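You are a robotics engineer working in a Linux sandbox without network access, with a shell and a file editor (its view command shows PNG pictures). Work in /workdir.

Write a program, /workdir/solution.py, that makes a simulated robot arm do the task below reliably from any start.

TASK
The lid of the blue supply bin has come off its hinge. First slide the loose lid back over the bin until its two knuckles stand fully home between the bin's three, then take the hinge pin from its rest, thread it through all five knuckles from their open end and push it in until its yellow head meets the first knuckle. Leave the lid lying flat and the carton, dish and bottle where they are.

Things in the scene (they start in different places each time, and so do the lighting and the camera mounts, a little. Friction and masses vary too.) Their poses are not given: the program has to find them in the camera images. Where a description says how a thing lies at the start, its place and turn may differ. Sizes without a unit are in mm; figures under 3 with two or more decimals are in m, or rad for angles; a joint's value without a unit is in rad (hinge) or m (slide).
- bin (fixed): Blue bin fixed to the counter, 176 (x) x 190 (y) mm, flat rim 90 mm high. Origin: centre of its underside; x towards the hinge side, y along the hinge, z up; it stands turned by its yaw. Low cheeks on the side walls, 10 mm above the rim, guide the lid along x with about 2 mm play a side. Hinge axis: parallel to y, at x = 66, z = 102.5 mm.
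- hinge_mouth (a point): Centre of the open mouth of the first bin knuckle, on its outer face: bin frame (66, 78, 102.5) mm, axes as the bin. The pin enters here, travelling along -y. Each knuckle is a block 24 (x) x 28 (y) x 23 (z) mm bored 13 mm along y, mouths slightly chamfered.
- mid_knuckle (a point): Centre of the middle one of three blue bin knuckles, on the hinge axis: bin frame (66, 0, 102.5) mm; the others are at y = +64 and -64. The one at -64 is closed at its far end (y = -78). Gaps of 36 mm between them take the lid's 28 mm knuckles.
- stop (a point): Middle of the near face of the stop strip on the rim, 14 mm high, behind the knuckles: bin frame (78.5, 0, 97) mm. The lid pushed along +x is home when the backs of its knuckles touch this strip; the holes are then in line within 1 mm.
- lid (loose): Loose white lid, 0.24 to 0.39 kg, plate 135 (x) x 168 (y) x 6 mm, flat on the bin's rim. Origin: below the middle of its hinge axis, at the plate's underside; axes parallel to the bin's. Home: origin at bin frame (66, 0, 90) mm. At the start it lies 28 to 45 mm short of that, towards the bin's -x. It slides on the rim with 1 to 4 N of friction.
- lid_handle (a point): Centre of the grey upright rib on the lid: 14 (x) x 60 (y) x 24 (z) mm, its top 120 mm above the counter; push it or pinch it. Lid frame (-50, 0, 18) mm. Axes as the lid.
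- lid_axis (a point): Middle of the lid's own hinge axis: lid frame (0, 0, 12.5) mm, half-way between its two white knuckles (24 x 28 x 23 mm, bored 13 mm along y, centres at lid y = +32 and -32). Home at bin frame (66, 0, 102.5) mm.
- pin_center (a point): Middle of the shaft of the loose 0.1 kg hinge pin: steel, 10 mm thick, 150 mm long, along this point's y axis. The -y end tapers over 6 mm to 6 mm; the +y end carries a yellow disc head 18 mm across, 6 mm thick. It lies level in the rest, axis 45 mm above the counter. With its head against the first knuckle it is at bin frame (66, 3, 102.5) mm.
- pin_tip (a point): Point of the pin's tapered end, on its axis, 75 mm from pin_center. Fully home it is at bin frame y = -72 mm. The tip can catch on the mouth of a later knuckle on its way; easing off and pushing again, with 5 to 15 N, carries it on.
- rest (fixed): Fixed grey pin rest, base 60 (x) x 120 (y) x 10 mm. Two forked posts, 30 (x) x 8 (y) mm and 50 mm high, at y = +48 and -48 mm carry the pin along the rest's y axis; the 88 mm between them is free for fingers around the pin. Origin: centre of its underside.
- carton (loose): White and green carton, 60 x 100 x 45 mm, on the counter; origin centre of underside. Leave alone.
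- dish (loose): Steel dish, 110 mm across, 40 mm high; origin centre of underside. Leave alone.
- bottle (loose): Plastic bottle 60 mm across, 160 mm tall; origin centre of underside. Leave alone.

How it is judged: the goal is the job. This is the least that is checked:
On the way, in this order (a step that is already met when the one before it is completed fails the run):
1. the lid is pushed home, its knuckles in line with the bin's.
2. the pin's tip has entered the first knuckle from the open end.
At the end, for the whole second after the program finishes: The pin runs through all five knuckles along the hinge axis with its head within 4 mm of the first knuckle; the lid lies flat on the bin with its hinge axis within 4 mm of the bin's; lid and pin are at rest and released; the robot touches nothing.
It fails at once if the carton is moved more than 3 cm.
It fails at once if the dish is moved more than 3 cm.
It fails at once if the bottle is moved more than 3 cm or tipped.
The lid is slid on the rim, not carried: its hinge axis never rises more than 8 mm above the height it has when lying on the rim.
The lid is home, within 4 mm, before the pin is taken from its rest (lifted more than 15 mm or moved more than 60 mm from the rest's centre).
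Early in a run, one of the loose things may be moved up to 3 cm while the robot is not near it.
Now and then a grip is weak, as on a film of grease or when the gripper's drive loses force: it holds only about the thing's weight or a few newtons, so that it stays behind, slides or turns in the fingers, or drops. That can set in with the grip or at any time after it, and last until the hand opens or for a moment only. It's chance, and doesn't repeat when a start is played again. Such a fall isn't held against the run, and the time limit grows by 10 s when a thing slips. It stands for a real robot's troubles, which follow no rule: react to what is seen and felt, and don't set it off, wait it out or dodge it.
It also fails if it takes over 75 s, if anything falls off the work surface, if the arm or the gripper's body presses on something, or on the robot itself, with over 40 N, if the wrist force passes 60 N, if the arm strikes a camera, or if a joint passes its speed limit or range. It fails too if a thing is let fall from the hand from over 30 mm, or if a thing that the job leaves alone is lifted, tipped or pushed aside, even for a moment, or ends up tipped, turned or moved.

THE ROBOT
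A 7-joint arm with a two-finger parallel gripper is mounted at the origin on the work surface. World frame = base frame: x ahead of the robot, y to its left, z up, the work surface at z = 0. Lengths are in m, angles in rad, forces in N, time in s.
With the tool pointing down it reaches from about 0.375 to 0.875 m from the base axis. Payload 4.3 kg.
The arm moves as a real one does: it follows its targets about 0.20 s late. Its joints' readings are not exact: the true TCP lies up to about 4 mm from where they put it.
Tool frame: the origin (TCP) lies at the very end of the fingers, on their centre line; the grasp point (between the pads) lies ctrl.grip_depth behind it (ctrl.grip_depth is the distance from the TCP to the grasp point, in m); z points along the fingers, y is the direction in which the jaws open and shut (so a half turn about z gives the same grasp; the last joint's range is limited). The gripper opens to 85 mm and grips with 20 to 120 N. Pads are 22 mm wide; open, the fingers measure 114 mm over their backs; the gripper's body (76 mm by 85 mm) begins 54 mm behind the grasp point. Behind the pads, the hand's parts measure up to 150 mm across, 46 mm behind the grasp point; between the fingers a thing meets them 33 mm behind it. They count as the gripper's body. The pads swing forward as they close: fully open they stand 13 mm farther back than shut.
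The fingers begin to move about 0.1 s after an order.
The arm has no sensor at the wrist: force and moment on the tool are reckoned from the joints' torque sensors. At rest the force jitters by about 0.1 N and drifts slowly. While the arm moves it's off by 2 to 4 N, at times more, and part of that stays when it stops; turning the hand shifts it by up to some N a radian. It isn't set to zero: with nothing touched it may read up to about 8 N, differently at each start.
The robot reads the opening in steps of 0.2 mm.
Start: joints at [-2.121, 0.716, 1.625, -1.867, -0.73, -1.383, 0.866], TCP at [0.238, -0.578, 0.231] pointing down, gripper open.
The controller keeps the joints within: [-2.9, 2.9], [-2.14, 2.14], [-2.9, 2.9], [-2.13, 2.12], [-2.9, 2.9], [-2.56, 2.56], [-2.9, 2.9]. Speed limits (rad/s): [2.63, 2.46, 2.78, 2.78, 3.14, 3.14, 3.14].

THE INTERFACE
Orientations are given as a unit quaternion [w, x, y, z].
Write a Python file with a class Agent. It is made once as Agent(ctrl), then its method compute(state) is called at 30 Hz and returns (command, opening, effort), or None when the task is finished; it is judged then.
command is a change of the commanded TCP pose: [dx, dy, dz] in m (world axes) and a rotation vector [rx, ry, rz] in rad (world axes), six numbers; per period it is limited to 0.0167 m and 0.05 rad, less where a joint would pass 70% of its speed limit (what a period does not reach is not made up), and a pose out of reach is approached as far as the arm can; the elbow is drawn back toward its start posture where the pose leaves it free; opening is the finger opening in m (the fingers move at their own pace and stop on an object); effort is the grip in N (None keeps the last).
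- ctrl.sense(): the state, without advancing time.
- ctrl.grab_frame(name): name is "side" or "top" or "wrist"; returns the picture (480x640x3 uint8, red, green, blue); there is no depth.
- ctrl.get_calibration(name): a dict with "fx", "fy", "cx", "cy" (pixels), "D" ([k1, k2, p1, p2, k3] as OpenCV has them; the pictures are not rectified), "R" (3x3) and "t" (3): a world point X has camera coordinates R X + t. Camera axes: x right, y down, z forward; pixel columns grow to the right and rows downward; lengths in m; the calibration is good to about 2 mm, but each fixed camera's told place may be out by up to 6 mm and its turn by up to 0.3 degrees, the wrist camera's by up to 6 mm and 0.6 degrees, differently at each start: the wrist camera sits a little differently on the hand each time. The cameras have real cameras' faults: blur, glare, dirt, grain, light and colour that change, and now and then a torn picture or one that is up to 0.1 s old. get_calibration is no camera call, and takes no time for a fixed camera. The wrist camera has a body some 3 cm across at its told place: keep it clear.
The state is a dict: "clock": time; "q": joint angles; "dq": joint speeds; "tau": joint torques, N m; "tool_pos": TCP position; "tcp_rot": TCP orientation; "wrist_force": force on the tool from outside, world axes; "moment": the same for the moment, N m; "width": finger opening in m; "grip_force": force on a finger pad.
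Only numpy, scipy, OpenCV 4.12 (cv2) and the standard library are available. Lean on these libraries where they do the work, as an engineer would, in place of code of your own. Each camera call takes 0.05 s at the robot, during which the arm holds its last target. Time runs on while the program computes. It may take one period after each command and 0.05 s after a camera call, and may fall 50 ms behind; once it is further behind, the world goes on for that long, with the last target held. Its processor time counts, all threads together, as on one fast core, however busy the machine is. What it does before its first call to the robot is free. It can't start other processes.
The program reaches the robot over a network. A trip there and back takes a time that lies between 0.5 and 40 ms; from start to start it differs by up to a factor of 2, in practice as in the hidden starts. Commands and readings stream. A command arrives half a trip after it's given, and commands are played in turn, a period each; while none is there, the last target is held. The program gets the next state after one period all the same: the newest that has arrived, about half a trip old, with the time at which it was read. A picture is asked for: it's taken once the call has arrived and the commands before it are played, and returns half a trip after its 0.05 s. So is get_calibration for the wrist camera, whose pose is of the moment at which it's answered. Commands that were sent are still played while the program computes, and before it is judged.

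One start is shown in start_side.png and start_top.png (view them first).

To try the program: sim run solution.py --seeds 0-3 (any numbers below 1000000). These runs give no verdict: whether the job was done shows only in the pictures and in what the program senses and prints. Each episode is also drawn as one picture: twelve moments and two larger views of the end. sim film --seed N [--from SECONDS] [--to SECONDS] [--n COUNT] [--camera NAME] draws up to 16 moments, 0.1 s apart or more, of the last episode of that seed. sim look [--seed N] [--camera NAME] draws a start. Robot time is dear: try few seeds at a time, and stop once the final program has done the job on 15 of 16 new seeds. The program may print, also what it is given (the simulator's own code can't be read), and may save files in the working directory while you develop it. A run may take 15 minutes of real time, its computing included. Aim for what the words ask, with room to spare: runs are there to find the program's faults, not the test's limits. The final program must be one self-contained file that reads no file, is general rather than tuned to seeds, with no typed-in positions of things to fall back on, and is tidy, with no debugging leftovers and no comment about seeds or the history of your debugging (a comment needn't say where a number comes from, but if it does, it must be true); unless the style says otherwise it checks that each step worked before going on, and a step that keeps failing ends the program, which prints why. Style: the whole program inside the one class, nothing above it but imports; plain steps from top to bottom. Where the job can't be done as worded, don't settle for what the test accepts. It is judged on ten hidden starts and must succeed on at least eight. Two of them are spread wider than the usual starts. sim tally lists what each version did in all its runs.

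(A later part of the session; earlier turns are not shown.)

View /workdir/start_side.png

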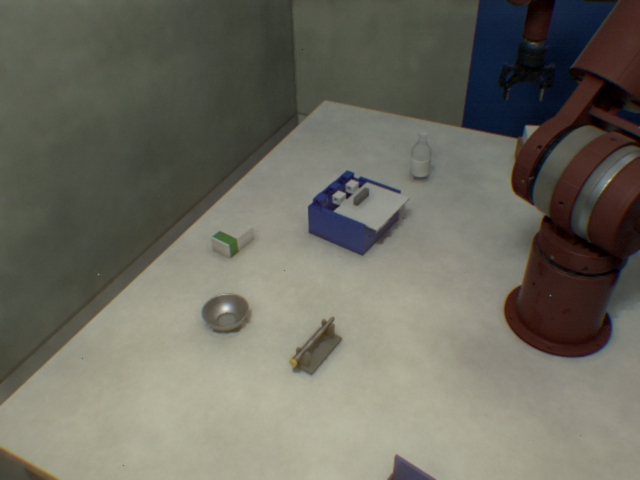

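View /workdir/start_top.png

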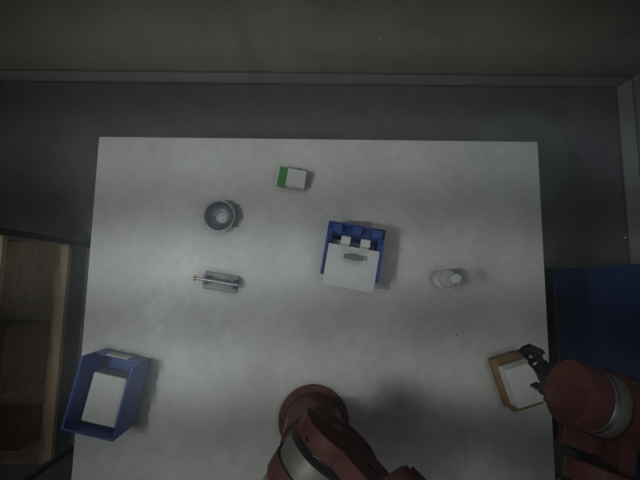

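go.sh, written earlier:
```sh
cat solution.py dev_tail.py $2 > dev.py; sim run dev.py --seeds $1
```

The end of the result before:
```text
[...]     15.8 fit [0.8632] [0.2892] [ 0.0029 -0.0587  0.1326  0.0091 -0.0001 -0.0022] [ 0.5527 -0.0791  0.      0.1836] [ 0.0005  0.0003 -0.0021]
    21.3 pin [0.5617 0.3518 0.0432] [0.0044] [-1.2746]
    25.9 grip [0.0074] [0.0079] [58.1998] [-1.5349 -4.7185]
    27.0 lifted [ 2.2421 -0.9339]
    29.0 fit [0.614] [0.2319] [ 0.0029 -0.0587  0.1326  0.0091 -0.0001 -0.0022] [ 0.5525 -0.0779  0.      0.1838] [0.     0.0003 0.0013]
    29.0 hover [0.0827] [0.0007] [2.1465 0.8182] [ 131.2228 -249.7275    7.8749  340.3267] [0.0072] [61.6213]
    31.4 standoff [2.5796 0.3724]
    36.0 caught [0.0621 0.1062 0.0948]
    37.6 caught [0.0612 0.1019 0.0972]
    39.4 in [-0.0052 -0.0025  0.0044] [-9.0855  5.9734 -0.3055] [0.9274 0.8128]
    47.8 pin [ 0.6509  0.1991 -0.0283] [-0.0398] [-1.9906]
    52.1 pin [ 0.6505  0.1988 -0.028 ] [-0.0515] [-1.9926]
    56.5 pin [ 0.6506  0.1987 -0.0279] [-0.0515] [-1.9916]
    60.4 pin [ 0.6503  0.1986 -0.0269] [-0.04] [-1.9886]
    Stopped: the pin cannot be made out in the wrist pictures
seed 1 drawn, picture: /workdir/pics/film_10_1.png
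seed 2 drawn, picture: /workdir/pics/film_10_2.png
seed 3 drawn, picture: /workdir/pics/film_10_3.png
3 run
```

```bash
cd /workdir; python3 - <<'E'
s=open('solution.py').read()
s=s.replace('''        first = yield from self.survey_bin([])
''','''        first = yield from self.survey_bin(calibrate=True)
''').replace('''self.survey_bin([first])
        self.surveys = [first, second]
''','''self.survey_bin(calibrate=True, earlier=[first])
''').replace("self.survey_bin(self.surveys)","self.survey_bin(calibrate=False)")
s=s.replace('''        self.surveys = []                   # the wrist views that calibrate the camera
''','')
s=s.replace('''    def survey_bin(self, earlier):
        """Takes a wrist view of the whole bin and fits it together with the earlier ones."""
        spread = [0.01] * 3 + [0.005] * 3 + [0.02, 0.02, 0, 0.05]
''','''    def survey_bin(self, calibrate, earlier=()):
        """Takes a wrist view of the whole bin and fits it together with the earlier ones."""
        spread = np.r_[np.repeat([0.005, 0.004], 3) * calibrate, 0.02, 0.02, 0, 0.05]
''').replace('''rough = None if earlier else self.blue_outline(view, gap=15)''','''rough = self.blue_outline(view, gap=15) if calibrate and not earlier else None''').replace("if len(earlier) == 1 else","if earlier else")
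open('solution.py','w').write(s)
E
sh go.sh 1-3
```

```text
seed 1: ran (49.85 s, 0.5 s of it while the program computed)
  peaks (forces smoothed over 0.04 s; joint_speed as a share of its limit): {'wrist_N': 18.53, 'joint_speed': 0.66}
  printed:
    d/r_1799215169789017402.pkl
    4.7 fit [0.8812] [0.2373] [-0.0007 -0.0012 -0.0004 -0.     -0.      0.0001] [ 0.5962 -0.0244  0.      0.2023] [-0.0403  0.0004  0.0013]
    8.5 fit [0.8518] [0.2444] [-0.0019 -0.0032 -0.0008 -0.0036  0.002   0.0008] [ 0.5925 -0.0278  0.      0.2032] [-0.0403  0.0005  0.002 ]
    14.3 lid stop [-0.001   0.0005  0.1082]
    16.7 fit [0.8723] [0.4067] [-0.0019 -0.0032 -0.0008 -0.0036  0.002   0.0008] [ 0.594  -0.0289  0.      0.2028] [ 0.     -0.001   0.0007]
    21.4 pin [0.3508 0.332  0.0448] [-0.0083] [-1.0976]
    25.1 grip [0.0077] [0.0076] [58.8924] [ 1.9937 -0.0906]
    26.2 lifted [-0.2233 -1.405 ]
    29.6 fit [0.704] [0.1798] [-0.0019 -0.0032 -0.0008 -0.0036  0.002   0.0008] [ 0.5947 -0.0282  0.      0.2042] [-0.0001 -0.      0.0077]
    29.6 hover [0.0851] [0.] [-0.1698 -0.5907] [ 126.7114 -270.1279   27.9808  338.4272] [0.0074] [58.9219]
    32.8 standoff [-0.0409 -0.9551]
    38.2 in [-0.0005 -0.0002 -0.0007] [ 0.2146  0.904  -2.1491] [-0.7626 -1.0464]
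    41.1 head [0.0636] [0.1654]
    Traceback (most recent call last):
      File "/workdir/dev.py", line 648, in compute
        try: r=super().compute(st)
               ~~~~~~~~~~~~~~~^^^^
      File "/workdir/dev.py", line 69, in compute
        return next(self.steps), self.opening, self.effort
               ~~~~^^^^^^^^^^^^
      File "/workdir/dev.py", line 86, in job
        if (yield from self.start_pin()) and (yield from self.push_pin_home()):
                                              ^^^^^^^^^^^^^^^^^^^^^^^^^^^^^^^
      File "/workdir/dev.py", line 266, in push_pin_home
        self.note('pushed', self.in_bin(self.state["tool_pos"]), caught)
        ~~~~~~~~~^^^^^^^^^^^^^^^^^^^^^^^^^^^^^^^^^^^^^^^^^^^^^^^^^^^^^^^
      File "/workdir/dev.py", line 643, in note
        print(f"{self.state['clock']:.1f}", *[np.round(x, 4).ravel() if not isinstance(x, str) and x is not None else x for x in a])
                                              ~~~~~~~~^^^^^^
    numpy._core._exceptions._UFuncOutputCastingError: Cannot cast ufunc 'multiply' output from dtype('float64') to dtype('bool') with casting rule 'same_kind'
seed 2: ran (48.56 s, 0.5 s of it while the program computed)
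  peaks (forces smoothed over 0.04 s; joint_speed as a share of its limit): {'wrist_N': 23.67, 'joint_speed': 0.61}
  printed:
    d/r_1799215169856422810.pkl
    4.3 fit [0.8495] [0.1461] [-0.0025  0.0026  0.0006 -0.0001 -0.0002  0.0007] [ 0.592  -0.0813  0.     -0.1801] [-0.0347  0.0008 -0.001 ]
    8.1 fit [0.9407] [0.2393] [-0.0003  0.0074  0.0015 -0.0006  0.0036  0.0034] [ 0.5922 -0.0854  0.     -0.181 ] [-0.0349  0.0007  0.0016]
    13.7 lid stop [-0.0007  0.0009  0.1078]
    16.2 fit [0.9702] [0.4774] [-0.0003  0.0074  0.0015 -0.0006  0.0036  0.0034] [ 0.5937 -0.0865  0.     -0.1824] [ 0.0002 -0.0004 -0.0011]
    21.1 pin [0.4651 0.377  0.0487] [0.] [-1.5066]
    24.7 grip [0.0076] [0.0074] [58.9029] [-4.3178 -0.0366]
    25.8 lifted [ 0.6238 -1.2959]
    28.4 fit [0.7398] [0.2387] [-0.0003  0.0074  0.0015 -0.0006  0.0036  0.0034] [ 0.5922 -0.086   0.     -0.1821] [ 0.0003 -0.0003  0.0045]
    28.4 hover [0.0851] [0.0013] [0.926  0.3491] [ 267.9247 -193.076    20.9726  324.2284] [0.0074] [59.3818]
    31.6 standoff [ 0.8374 -0.4369]
    37.0 in [-0.0002 -0.0004 -0.0001] [0.0964 0.5956 0.6056] [ 0.7541 -0.2792]
    39.7 head [0.0644] [0.1656]
    Traceback (most recent call last):
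      File "/workdir/dev.py", line 648, in compute
        try: r=super().compute(st)
               ~~~~~~~~~~~~~~~^^^^
      File "/workdir/dev.py", line 69, in compute
        return next(self.steps), self.opening, self.effort
               ~~~~^^^^^^^^^^^^
      File "/workdir/dev.py", line 86, in job
        if (yield from self.start_pin()) and (yield from self.push_pin_home()):
                                              ^^^^^^^^^^^^^^^^^^^^^^^^^^^^^^^
      File "/workdir/dev.py", line 266, in push_pin_home
        self.note('pushed', self.in_bin(self.state["tool_pos"]), caught)
        ~~~~~~~~~^^^^^^^^^^^^^^^^^^^^^^^^^^^^^^^^^^^^^^^^^^^^^^^^^^^^^^^
      File "/workdir/dev.py", line 643, in note
        print(f"{self.state['clock']:.1f}", *[np.round(x, 4).ravel() if not isinstance(x, str) and x is not None else x for x in a])
                                              ~~~~~~~~^^^^^^
    numpy._core._exceptions._UFuncOutputCastingError: Cannot cast ufunc 'multiply' output from dtype('float64') to dtype('bool') with casting rule 'same_kind'
seed 3: ran (47.83 s, 0.6 s of it while the program computed)
  peaks (forces smoothed over 0.04 s; joint_speed as a share of its limit): {'wrist_N': 20.09, 'joint_speed': 0.7}
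  printed:
    d/r_1799215169787547001.pkl
    4.3 fit [0.7609] [0.127] [-0.0009  0.0012  0.0003 -0.0001  0.0003 -0.0012] [ 0.5552 -0.0727  0.      0.0391] [-0.041  -0.     -0.0067]
    8.1 fit [0.8462] [0.1923] [-0.0025  0.0007  0.0002 -0.0007 -0.0003 -0.0014] [ 0.5543 -0.0726  0.      0.0392] [-0.0374  0.     -0.0041]
    13.4 lid stop [-0.0006  0.0001  0.1076]
    15.8 fit [0.9789] [0.5193] [-0.0025  0.0007  0.0002 -0.0007 -0.0003 -0.0014] [ 0.556  -0.0745  0.      0.038 ] [0.0003 0.0007 0.0008]
    21.3 pin [0.5744 0.3469 0.0469] [-0.0038] [-1.4186]
    25.0 grip [0.0079] [0.0074] [59.0396] [ 0.4106 -2.1111]
    26.1 lifted [ 0.7103 -1.0811]
    28.1 fit [0.9664] [0.2848] [-0.0025  0.0007  0.0002 -0.0007 -0.0003 -0.0014] [ 0.554  -0.0737  0.      0.0387] [0.0004 0.0005 0.0027]
    28.1 hover [0.0842] [0.0015] [ 0.6487 -0.3649] [ 193.494  -232.5459   13.2841  338.6346] [0.0074] [58.824]
    30.5 standoff [0.5617 0.0804]
    35.9 in [-0.0002 -0.0006 -0.0003] [ 1.4376  1.1965 -0.321 ] [ 0.6175 -0.08  ]
    39.0 head [0.0644] [0.1659]
    Traceback (most recent call last):
      File "/workdir/dev.py", line 648, in compute
        try: r=super().compute(st)
               ~~~~~~~~~~~~~~~^^^^
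      File "/workdir/dev.py", line 69, in compute
        return next(self.steps), self.opening, self.effort
               ~~~~^^^^^^^^^^^^
      File "/workdir/dev.py", line 86, in job
        if (yield from self.start_pin()) and (yield from self.push_pin_home()):
                                              ^^^^^^^^^^^^^^^^^^^^^^^^^^^^^^^
      File "/workdir/dev.py", line 266, in push_pin_home
        self.note('pushed', self.in_bin(self.state["tool_pos"]), caught)
        ~~~~~~~~~^^^^^^^^^^^^^^^^^^^^^^^^^^^^^^^^^^^^^^^^^^^^^^^^^^^^^^^
      File "/workdir/dev.py", line 643, in note
        print(f"{self.state['clock']:.1f}", *[np.round(x, 4).ravel() if not isinstance(x, str) and x is not None else x for x in a])
                                              ~~~~~~~~^^^^^^
    numpy._core._exceptions._UFuncOutputCastingError: Cannot cast ufunc 'multiply' output from dtype('float64') to dtype('bool') with casting rule 'same_kind'
seed 1 drawn, picture: /workdir/pics/film_13_1.png
seed 2 drawn, picture: /workdir/pics/film_13_2.png
seed 3 drawn, picture: /workdir/pics/film_13_3.png
3 run
```

```bash
cd /workdir; python3 - <<'E'
s=open('solution.py').read()
a=s.index("    def pick_pin(");b=s.index("    def note(")
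s=s[:a]+'''    def pick_pin(self, head, heading, pitch):
        """Grips the pin at its balance point and lifts it."""
        hold = head + (self.HEAD_TO_TIP - self.HOLD_FROM_TIP) * self.direction(heading, pitch)
        grip = self.hand(hold, heading, pitch)
        down = self.rotation(grip).apply([0, 0, 1])
        grip[:3] += self.HOLD_DEPTH * down
        if not self.clear_of_bin(grip):
            raise RuntimeError("the pin lies too close to the bin for the hand to reach it")
        self.opening, self.effort = 0.024, 20.0
        yield from self.move(grip - np.r_[0.04 * down, 0, 0], settle=False)
        if np.isclose(hold[2], self.REST_Z):
            yield from self.move(grip, fine=True, duration=1.1)
        else:   # the pin lies on something: feel for that, and stay just above it
            yield from self.move(grip - np.r_[0.011 * down, 0, 0], fine=True, duration=1.0)
            self.tare()
            yield from self.push(down, 0.011, speed=0.004, limit=4)
            yield from self.wait(0.3)
        self.picked_at = self.pose.copy()
        for opening in np.linspace(0.017, 0.004, 15):
            self.opening = opening
            yield np.zeros(6)
        self.opening, self.effort = 0.0, 60.0
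        yield from self.wait(0.35)
        self.depth = (self.state["tool_pos"] - hold) @ down
        if self.side_bias is None:
            self.side_bias = self.head_pixels()[0]
        self.note('grip', self.depth, self.state['width'], self.state['grip_force'], self.side_bias)
        yield from self.shift(max(0.125 - self.pose[2], 0.05) * self.UP)

    def carry_pin(self):
        """Brings the pin's tip in front of the hinge's mouth. Returns how far the tip is ahead
        of the TCP, or None if the pin has slipped."""
        level = self.HINGE_Z - self.depth
        if not self.pin_in_place():
            return None
        yield from self.move(self.over_bin(self.HINGE_X, 0.068 + self.HOLD_FROM_TIP, level + 0.04))
        if not self.pin_in_place():
            return None
        tip = yield from self.sight_tip_and_hinge()
        self.note('hover', tip, self.state['width'], self.state['grip_force'])
        if tip is None:
            return None
        ahead, aside = tip
        x, y = self.HINGE_X + aside, self.MOUTH_Y + ahead
        yield from self.move(self.over_bin(x, y + 0.012, level + 0.028), settle=False)
        yield from self.move(self.over_bin(x, y + 0.008, level), fine=True, duration=0.9)
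        return ahead if self.pin_in_place() else None

    def thread_pin(self, ahead):
        """Threads the held pin in as far as the fingers allow and lets go. Returns the y of its
        head in the bin's frame, or None if it would not go in."""
        inward = -self.bin_axis(1)
        standoff = self.pose.copy()
        other_aims = [(0, 0.0035), (0, -0.0035), (0, 0.007), (0.0035, 0), (-0.0035, 0)]
        self.tare()
        for _ in range(8):
            over_rim = self.pose[2] > self.RIM_Z + 0.002
            end = self.MOUTH_Y + self.PAD_HALF_WIDTH + (0.008 if over_rim else 0.020)
            left = self.in_bin(self.pose[:3])[1] - end
            caught = yield from self.push(inward, left, speed=0.016, limit=8, give=True)
            entered = self.MOUTH_Y + ahead - self.in_bin(self.pose[:3])[1]
            self.note('thread', caught, entered, self.in_bin(self.state["tool_pos"]), self.force() - self.zero)
            if not caught or entered > 0.05 or not other_aims:
                break
            if entered > 0.008:
                yield from self.shift(-0.004 * inward)
            else:
                x, z = other_aims.pop(0)
                yield from self.move(standoff + np.r_[x * self.bin_axis(0) + z * self.UP, 0, 0])
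                self.tare()
        yield from self.wait(0.3)
        slid = self.head_shift()[0] if self.holding() else 0.0
        self.note('in', entered, slid)
        entered += slid if slid < -0.01 else 0.0
        if entered < 0.025:
            yield from self.move(standoff + np.r_[-0.01 * inward, 0, 0], settle=False, duration=1.5)
            return None
        self.opening = 0.022
        yield from self.wait(0.3)
        yield from self.shift(0.03 * self.UP)
        return self.MOUTH_Y + self.HEAD_TO_TIP - entered

    def put_back(self):
        """Sets a pin that has shifted in the fingers down where it was picked up. Held lightly,
        it turns level again as it touches."""
        clearance = min(0.015 + 1.2 * self.head_shift(unseen=0.07)[1], 0.095)
        self.note('put back', clearance)
        yield from self.shift(max(0.0, 0.15 - self.pose[2]) * self.UP)
        yield from self.move(np.r_[self.picked_at[:2], self.pose[2], self.picked_at[3:]], settle=False)
        if self.holding():
            self.effort = 20.0
            yield from self.move(self.picked_at + np.r_[clearance * self.UP, 0, 0], fine=True)
            self.tare()
            yield from self.push(-self.UP, clearance - 0.004, speed=0.015, limit=10)
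            yield from self.wait(0.2)
        self.opening = 0.024
        yield from self.wait(0.4)

    def push_pin_home(self, head_y):
        """Pushes on the pin's head with shut fingers. False if the pin is not in the hinge."""
        home = self.MOUTH_Y + self.HEAD_THICKNESS / 2
        contact = self.HEAD_THICKNESS / 2 + self.PAD_HALF_WIDTH
        inward = -self.bin_axis(1)
        self.opening = 0.0
        for _ in range(4):
            yield from self.move(self.over_bin(self.HINGE_X, head_y + 0.035, 0.125))
            droop = (head_y - home) * (0.07 if head_y < 0.19 else 0.13)
            near = self.in_world([self.HINGE_X, head_y, self.HINGE_Z - droop])
            head = self.seek_head("wrist", near, within=0.045)
            if head is None:
                return False
            head_x, head_y, head_z = self.in_bin(head)
            self.note('head', head_x, head_y)
            if head_y < home + 0.0025:
                yield from self.shift(0.05 * self.UP)
                yield from self.wait(0.3)
                return True

            # The head rises as the pin goes in; the fingers follow it and end above the rim.
            end = self.in_world([self.HINGE_X, home + contact, self.RIM_Z + 0.0065])
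            low = min(head_z - 0.003, end[2]) if head_y > 0.12 else end[2]
            yield from self.move(self.over_bin(head_x, head_y + contact + 0.009, low))
            self.tare()
            for speed in (0.018, 0.008, 0.008, 0.008):
                way = end - self.pose[:3]
                length = np.linalg.norm(way)
                caught = yield from self.push(way / length, length - 0.003, speed, limit=11)
                if not caught:
                    yield from self.push(inward, 0.009, speed=0.006, limit=9)
                head_y = self.in_bin(self.state["tool_pos"])[1] - contact
                self.note('pushed', head_y, caught, self.force() - self.zero)
                yield from self.shift(-0.005 * inward, duration=0.4)
                if head_y < home + 0.003:
                    break
        raise RuntimeError("the pin does not go all the way in")

    def holding(self):
        return 0.004 < self.state["width"] < 0.014

    def pin_in_place(self):
        """Whether the pin is still in the fingers, lying as it was gripped."""
        self.note('place', self.state["width"], self.state["grip_force"], self.head_shift())
        return self.holding() and any(self.head_shift()[1] < 0.010 for _ in range(2))

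    def clear_of_bin(self, pose):
        """Whether the wide parts of the hand stay out of the bin's outline at this pose."""
        parts = [(x, y, -0.07) for x in (-0.02, 0.02) for y in (-0.062, 0, 0.062)]
        parts += [(x, y, -0.075) for x in (-0.038, 0.038) for y in (-0.042, 0.042)]
        places = self.in_bin(self.rotation(pose).apply(parts) + pose[:3])
        return not np.any(np.all(np.abs(places) < [0.088, 0.095, 0.10], axis=1))

'''+s[b:]
s=s.replace('''            if (yield from self.start_pin()) and (yield from self.push_pin_home()):
''','''            ahead = yield from self.carry_pin()
            head_y = None if ahead is None else (yield from self.thread_pin(ahead))
            if head_y is None:
                if self.holding():
                    yield from self.put_back()
            elif (yield from self.push_pin_home(head_y)):
''')
s=s.replace('''        self.side_bias = np.zeros(2)        # the side camera's error on the held pin, in pixels
''','''        self.side_bias = None               # the side camera's error on the held pin, in pixels
        self.picked_at = None               # hand pose at which the pin was gripped
''')
s=s.replace("if abs(pitch) < 0.6 and","if abs(pitch) < 1.0 and")
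a=s.index("    def check_hinge(");b=s.index("    # ------------------------------------------------------------------ seeing the pin")
s=s[:a]+'''    def sight_tip_and_hinge(self):
        """With the pin's tip held over the blue first knuckle, measures the bin again in the
        posture that will insert the pin. Returns the tip's x and y in the tool's frame, or None."""
        for _ in range(3):
            view = self.look("wrist")
            view["lid"] = np.zeros(3)
            if self.fit_bin([view], [0] * 6 + [0.003, 0.003, 0, 0.001], (12, 6, 3)):
                break
            yield from self.wait(0.1)
        blue = self.blueness(view)

        def blue_at(x, y):
            points = np.stack(np.broadcast_arrays(x, y, -self.depth), -1)
            return self.sample(blue, self.project(view, self.in_hand(points)))

        xs = self.HOLD_FROM_TIP + np.arange(-0.025, 0.014, 0.0003)
        ahead = self.turning_point(xs, blue_at(xs, 0))
        if np.diff(blue_at(ahead + np.array([-0.003, 0.003]), 0))[0] < 0.08:
            return None
        ys = np.arange(0, 0.01, 0.0002)
        left, right = (self.turning_point(ys, blue_at(ahead - 0.01, side * ys)) for side in (1, -1))
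        return ahead, (left - right) / 2 if abs(left + right - 0.010) < 0.003 else 0.0

'''+s[b:]
a=s.index("    def sight_pin(")
s=s[:a]+'''    def seek_head(self, name, near, within):
        """Looks for the head near a place, in up to three pictures; the last is kept as `view`."""
        for _ in range(3):
            self.view = self.look(name)
            head = self.find_head(self.view, near[2], near, within)
            if head is not None:
                return head
        return None

    def sight_pin(self, near, within):
        """The wrist camera's place and, as if the pin lay level at the height of `near`, its head
        and heading; or None."""
        head = self.seek_head("wrist", near, within)
        return None if head is None else (self.eye(self.view), head, self.find_shaft(self.view, head))

    def head_pixels(self):
        """How many pixels the side camera sees the held pin's head from where it should be (None
        if it sees no head), and the pixels per m of a shift towards the tip."""
        head = np.array([self.HOLD_FROM_TIP - self.HEAD_TO_TIP, 0, -self.depth])
        places = self.in_hand(head + [[0, 0, 0], [0.001, 0, 0]])
        seen = self.seek_head("side", places[0], within=0.2)
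        pixels = self.project(self.view, places)
        error = None if seen is None else self.project(self.view, seen) - pixels[0]
        return error, (pixels[1] - pixels[0]) / 0.001

    def head_shift(self, unseen=0.0):
        """How far the pin's head has moved in the hand, read as a slide towards the tip, and in all."""
        error, per_metre = self.head_pixels()
        if error is None or self.side_bias is None:
            return 0.0, unseen
        error = error - self.side_bias
        return error @ per_metre / (per_metre @ per_metre), np.linalg.norm(error) / np.linalg.norm(per_metre)
'''
s=s.replace('''        self.steps = self.job()
''','''        self.view = None                    # the picture in which the pin's head was last sought
        self.steps = self.job()
''')
open('solution.py','w').write(s)
E
sed -i 's/np.round(x, 4).ravel()/np.round(np.array(x,float), 4).ravel()/' dev_tail.py
sh go.sh 4-7
```

```text
seed 4: ran (52.8 s, 0.57 s of it while the program computed)
  peaks (forces smoothed over 0.04 s; joint_speed as a share of its limit): {'wrist_N': 19.27, 'joint_speed': 0.71}
  printed:
    d/r_1799215316118249295.pkl
    3.9 fit [0.9487] [0.2343] [-0.0007  0.0021  0.0006 -0.     -0.0008  0.0062] [ 0.5513 -0.1687  0.     -0.1763] [-0.035  -0.      0.0011]
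    7.0 fit [0.966] [0.2415] [-0.0005  0.0041  0.0011 -0.0024 -0.0024  0.0062] [ 0.55   -0.1669  0.     -0.1762] [-0.0348 -0.0002  0.0021]
    13.1 lid stop [-0.0003  0.0003  0.1077]
    15.5 fit [0.9004] [0.7028] [-0.0005  0.0041  0.0011 -0.0024 -0.0024  0.0062] [ 0.5521 -0.1693  0.     -0.1781] [-0.0002  0.0008  0.0058]
    20.7 pin [0.5981 0.2694 0.053 ] [0.0222] [-1.7736]
    26.2 grip [0.0068] [0.0074] [58.5599] [2.051  1.1799]
    27.4 place [0.0074] [58.5711] [0.0012 0.0022]
    29.9 place [0.009] [15.0447] [-0.0047  0.0047]
    29.9 fit [0.9603] [0.2807] [-0.0005  0.0041  0.0011 -0.0024 -0.0024  0.0062] [ 0.5502 -0.1676  0.     -0.1746] [-0.0003  0.0002  0.007 ]
    29.9 hover [0.0853 0.0022] [0.009] [15.0447]
    32.6 place [0.009] [15.0435] [-0.0019  0.0027]
    37.5 thread [0.] [0.0663] [0.0677 0.1003 0.0956] [1.1362 0.8731 0.0742]
    37.8 in [0.0663] [-0.0041]
    41.0 head [0.0658] [0.1666]
    48.4 pushed [0.0809] [0.] [ 2.5118  8.8259 -5.2514]
    50.0 head [0.0654] [0.0834]
    Done: the lid is home and the pin is through all five knuckles.
seed 5: ran (48.23 s, 0.53 s of it while the program computed)
  peaks (forces smoothed over 0.04 s; joint_speed as a share of its limit): {'wrist_N': 16.88, 'joint_speed': 0.65}
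  printed:
    d/r_1799215316240495572.pkl
    3.2 fit [0.8744] [0.1512] [ 0.0023  0.0012  0.0003 -0.     -0.0006  0.0031] [ 0.4744 -0.114   0.     -0.097 ] [-0.0397 -0.0003 -0.0055]
    6.1 fit [0.8881] [0.194] [ 0.0051 -0.0068 -0.0008  0.0056 -0.0029  0.0013] [ 0.4779 -0.1107  0.     -0.0946] [-0.0389  0.     -0.0032]
    11.2 lid stop [-0.0024 -0.0001  0.1072]
    13.4 fit [0.9876] [0.2437] [ 0.0051 -0.0068 -0.0008  0.0056 -0.0029  0.0013] [ 0.4782 -0.1119  0.     -0.0946] [ 0.0001  0.0001 -0.0022]
    18.6 pin [0.4591 0.4526 0.0468] [-0.0173] [-1.8566]
    22.5 grip [0.0081] [0.0076] [58.836] [ 1.7369 -0.5238]
    23.7 place [0.0074] [58.542] [0.0003 0.0005]
    26.0 place [0.0074] [58.5448] [-0.0042  0.0045]
    26.0 fit [0.9561] [0.1879] [ 0.0051 -0.0068 -0.0008  0.0056 -0.0029  0.0013] [ 0.4785 -0.1134  0.     -0.0948] [ 0.0005 -0.0002  0.0009]
    26.0 hover [ 0.085  -0.0024] [0.0074] [58.5448]
    28.4 place [0.0074] [58.5465] [-0.0048  0.005 ]
    33.2 thread [0.] [0.066] [0.0636 0.0998 0.094 ] [2.2584 0.0575 0.738 ]
    33.5 in [0.066] [-0.0054]
    36.7 head [0.0641] [0.168]
    43.9 pushed [0.0816] [0.] [-3.5607 13.374   3.1997]
    45.5 head [0.0665] [0.0832]
    Done: the lid is home and the pin is through all five knuckles.
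seed 6: ran (57.9 s, 0.57 s of it while the program computed)
  peaks (forces smoothed over 0.04 s; joint_speed as a share of its limit): {'wrist_N': 17.55, 'joint_speed': 0.65}
  printed:
    d/r_1799215316205694877.pkl
    4.0 fit [0.9624] [0.153] [ 0.0001  0.0021  0.0005 -0.0001  0.0006 -0.0029] [ 0.5166 -0.105   0.     -0.0508] [-0.0285  0.0006  0.0017]
    6.9 fit [0.9489] [0.1942] [-0.0005 -0.0023 -0.0004  0.0029  0.0013 -0.0039] [ 0.5182 -0.1056  0.     -0.0499] [-0.0284  0.0003 -0.0001]
    11.8 lid stop [-0.0018 -0.0005  0.1069]
    14.2 fit [0.9873] [0.234] [-0.0005 -0.0023 -0.0004  0.0029  0.0013 -0.0039] [ 0.5186 -0.1071  0.     -0.0504] [-0.      0.0025  0.0017]
    19.5 pin [0.4234 0.4048 0.0489] [-0.011] [-1.2396]
    25.0 grip [0.0066] [0.0074] [58.8819] [-0.052  -1.5686]
    26.2 place [0.0074] [58.7705] [-0.0018  0.0021]
    28.9 place [0.0074] [58.7693] [0.001  0.0033]
    28.9 fit [0.8739] [0.2657] [-0.0005 -0.0023 -0.0004  0.0029  0.0013 -0.0039] [ 0.5189 -0.107   0.     -0.0505] [0.0001 0.0022 0.0096]
    28.9 hover [ 0.0838 -0.0002] [0.0074] [58.7693]
    31.4 place [0.0074] [58.7642] [0.0017 0.0023]
    36.1 thread [0.] [0.0648] [0.0655 0.0999 0.0956] [ 1.1369  1.5649 -0.7327]
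    36.4 in [0.0648] [-0.0004]
    39.8 head [0.0679] [0.1687]
    47.3 pushed [0.0804] [0.] [-0.4752 12.4075  2.8542]
    Stopped: the pin cannot be made out in the wrist pictures
seed 7: ran (61.75 s, 0.51 s of it while the program computed)
  peaks (forces smoothed over 0.04 s; joint_speed as a share of its limit): {'wrist_N': 20.4, 'joint_speed': 0.64}
  printed:
    d/r_1799215316454187435.pkl
    4.1 fit [0.8925] [0.1332] [-0.0029  0.0017  0.0004 -0.0001  0.     -0.0003] [ 0.5821 -0.1322  0.     -0.1116] [-0.0394  0.0012 -0.0002]
    8.0 fit [0.8978] [0.2259] [-0.0057  0.003   0.0009 -0.0028 -0.0007  0.0002] [ 0.5798 -0.1325  0.     -0.112 ] [-0.0375  0.0015  0.0143]
    13.6 lid stop [-0.0007  0.0018  0.1082]
    16.1 fit [0.9367] [0.4133] [-0.0057  0.003   0.0009 -0.0028 -0.0007  0.0002] [ 0.5811 -0.1336  0.     -0.1129] [0.0001 0.0006 0.0045]
    21.3 pin [0.4075 0.4145 0.0509] [-0.0074] [-1.7606]
    25.3 grip [0.0078] [0.0076] [58.7584] [ 0.4491 -1.0243]
    26.5 place [0.0074] [58.5515] [0.0029 0.0033]
    29.5 place [0.0074] [58.5524] [-0.0029  0.0029]
    29.5 fit [0.9583] [0.162] [-0.0057  0.003   0.0009 -0.0028 -0.0007  0.0002] [ 0.5813 -0.1333  0.     -0.1117] [-0.0003  0.0003  0.0025]
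    29.5 hover [0.0847 0.0005] [0.0074] [58.5524]
    32.3 place [0.0074] [58.5509] [-0.0027  0.0031]
    37.1 thread [0.] [0.0657] [0.0661 0.1002 0.0942] [-1.0663 -0.196  -2.7799]
    37.4 in [0.0657] [-0.0029]
    40.1 head [0.0647] [0.1664]
    47.3 pushed [0.0811] [0.] [ 0.2785 10.4616 -3.1293]
    49.0 head [0.065] [0.084]
    51.5 pushed [0.0809] [0.] [ 0.8658 17.3778 -0.6611]
    53.2 head [0.065] [0.084]
    55.7 pushed [0.081] [0.] [ 1.303  14.3551  0.4265]
    57.3 head [0.0651] [0.0841]
    59.9 pushed [0.081] [0.] [ 0.0629 15.6012  0.8409]
    Stopped: the pin does not go all the way in
seed 4 drawn, picture: /workdir/pics/film_17_4.png
seed 5 drawn, picture: /workdir/pics/film_17_5.png
seed 6 drawn, picture: /workdir/pics/film_17_6.png
seed 7 drawn, picture: /workdir/pics/film_17_7.png
4 run
```

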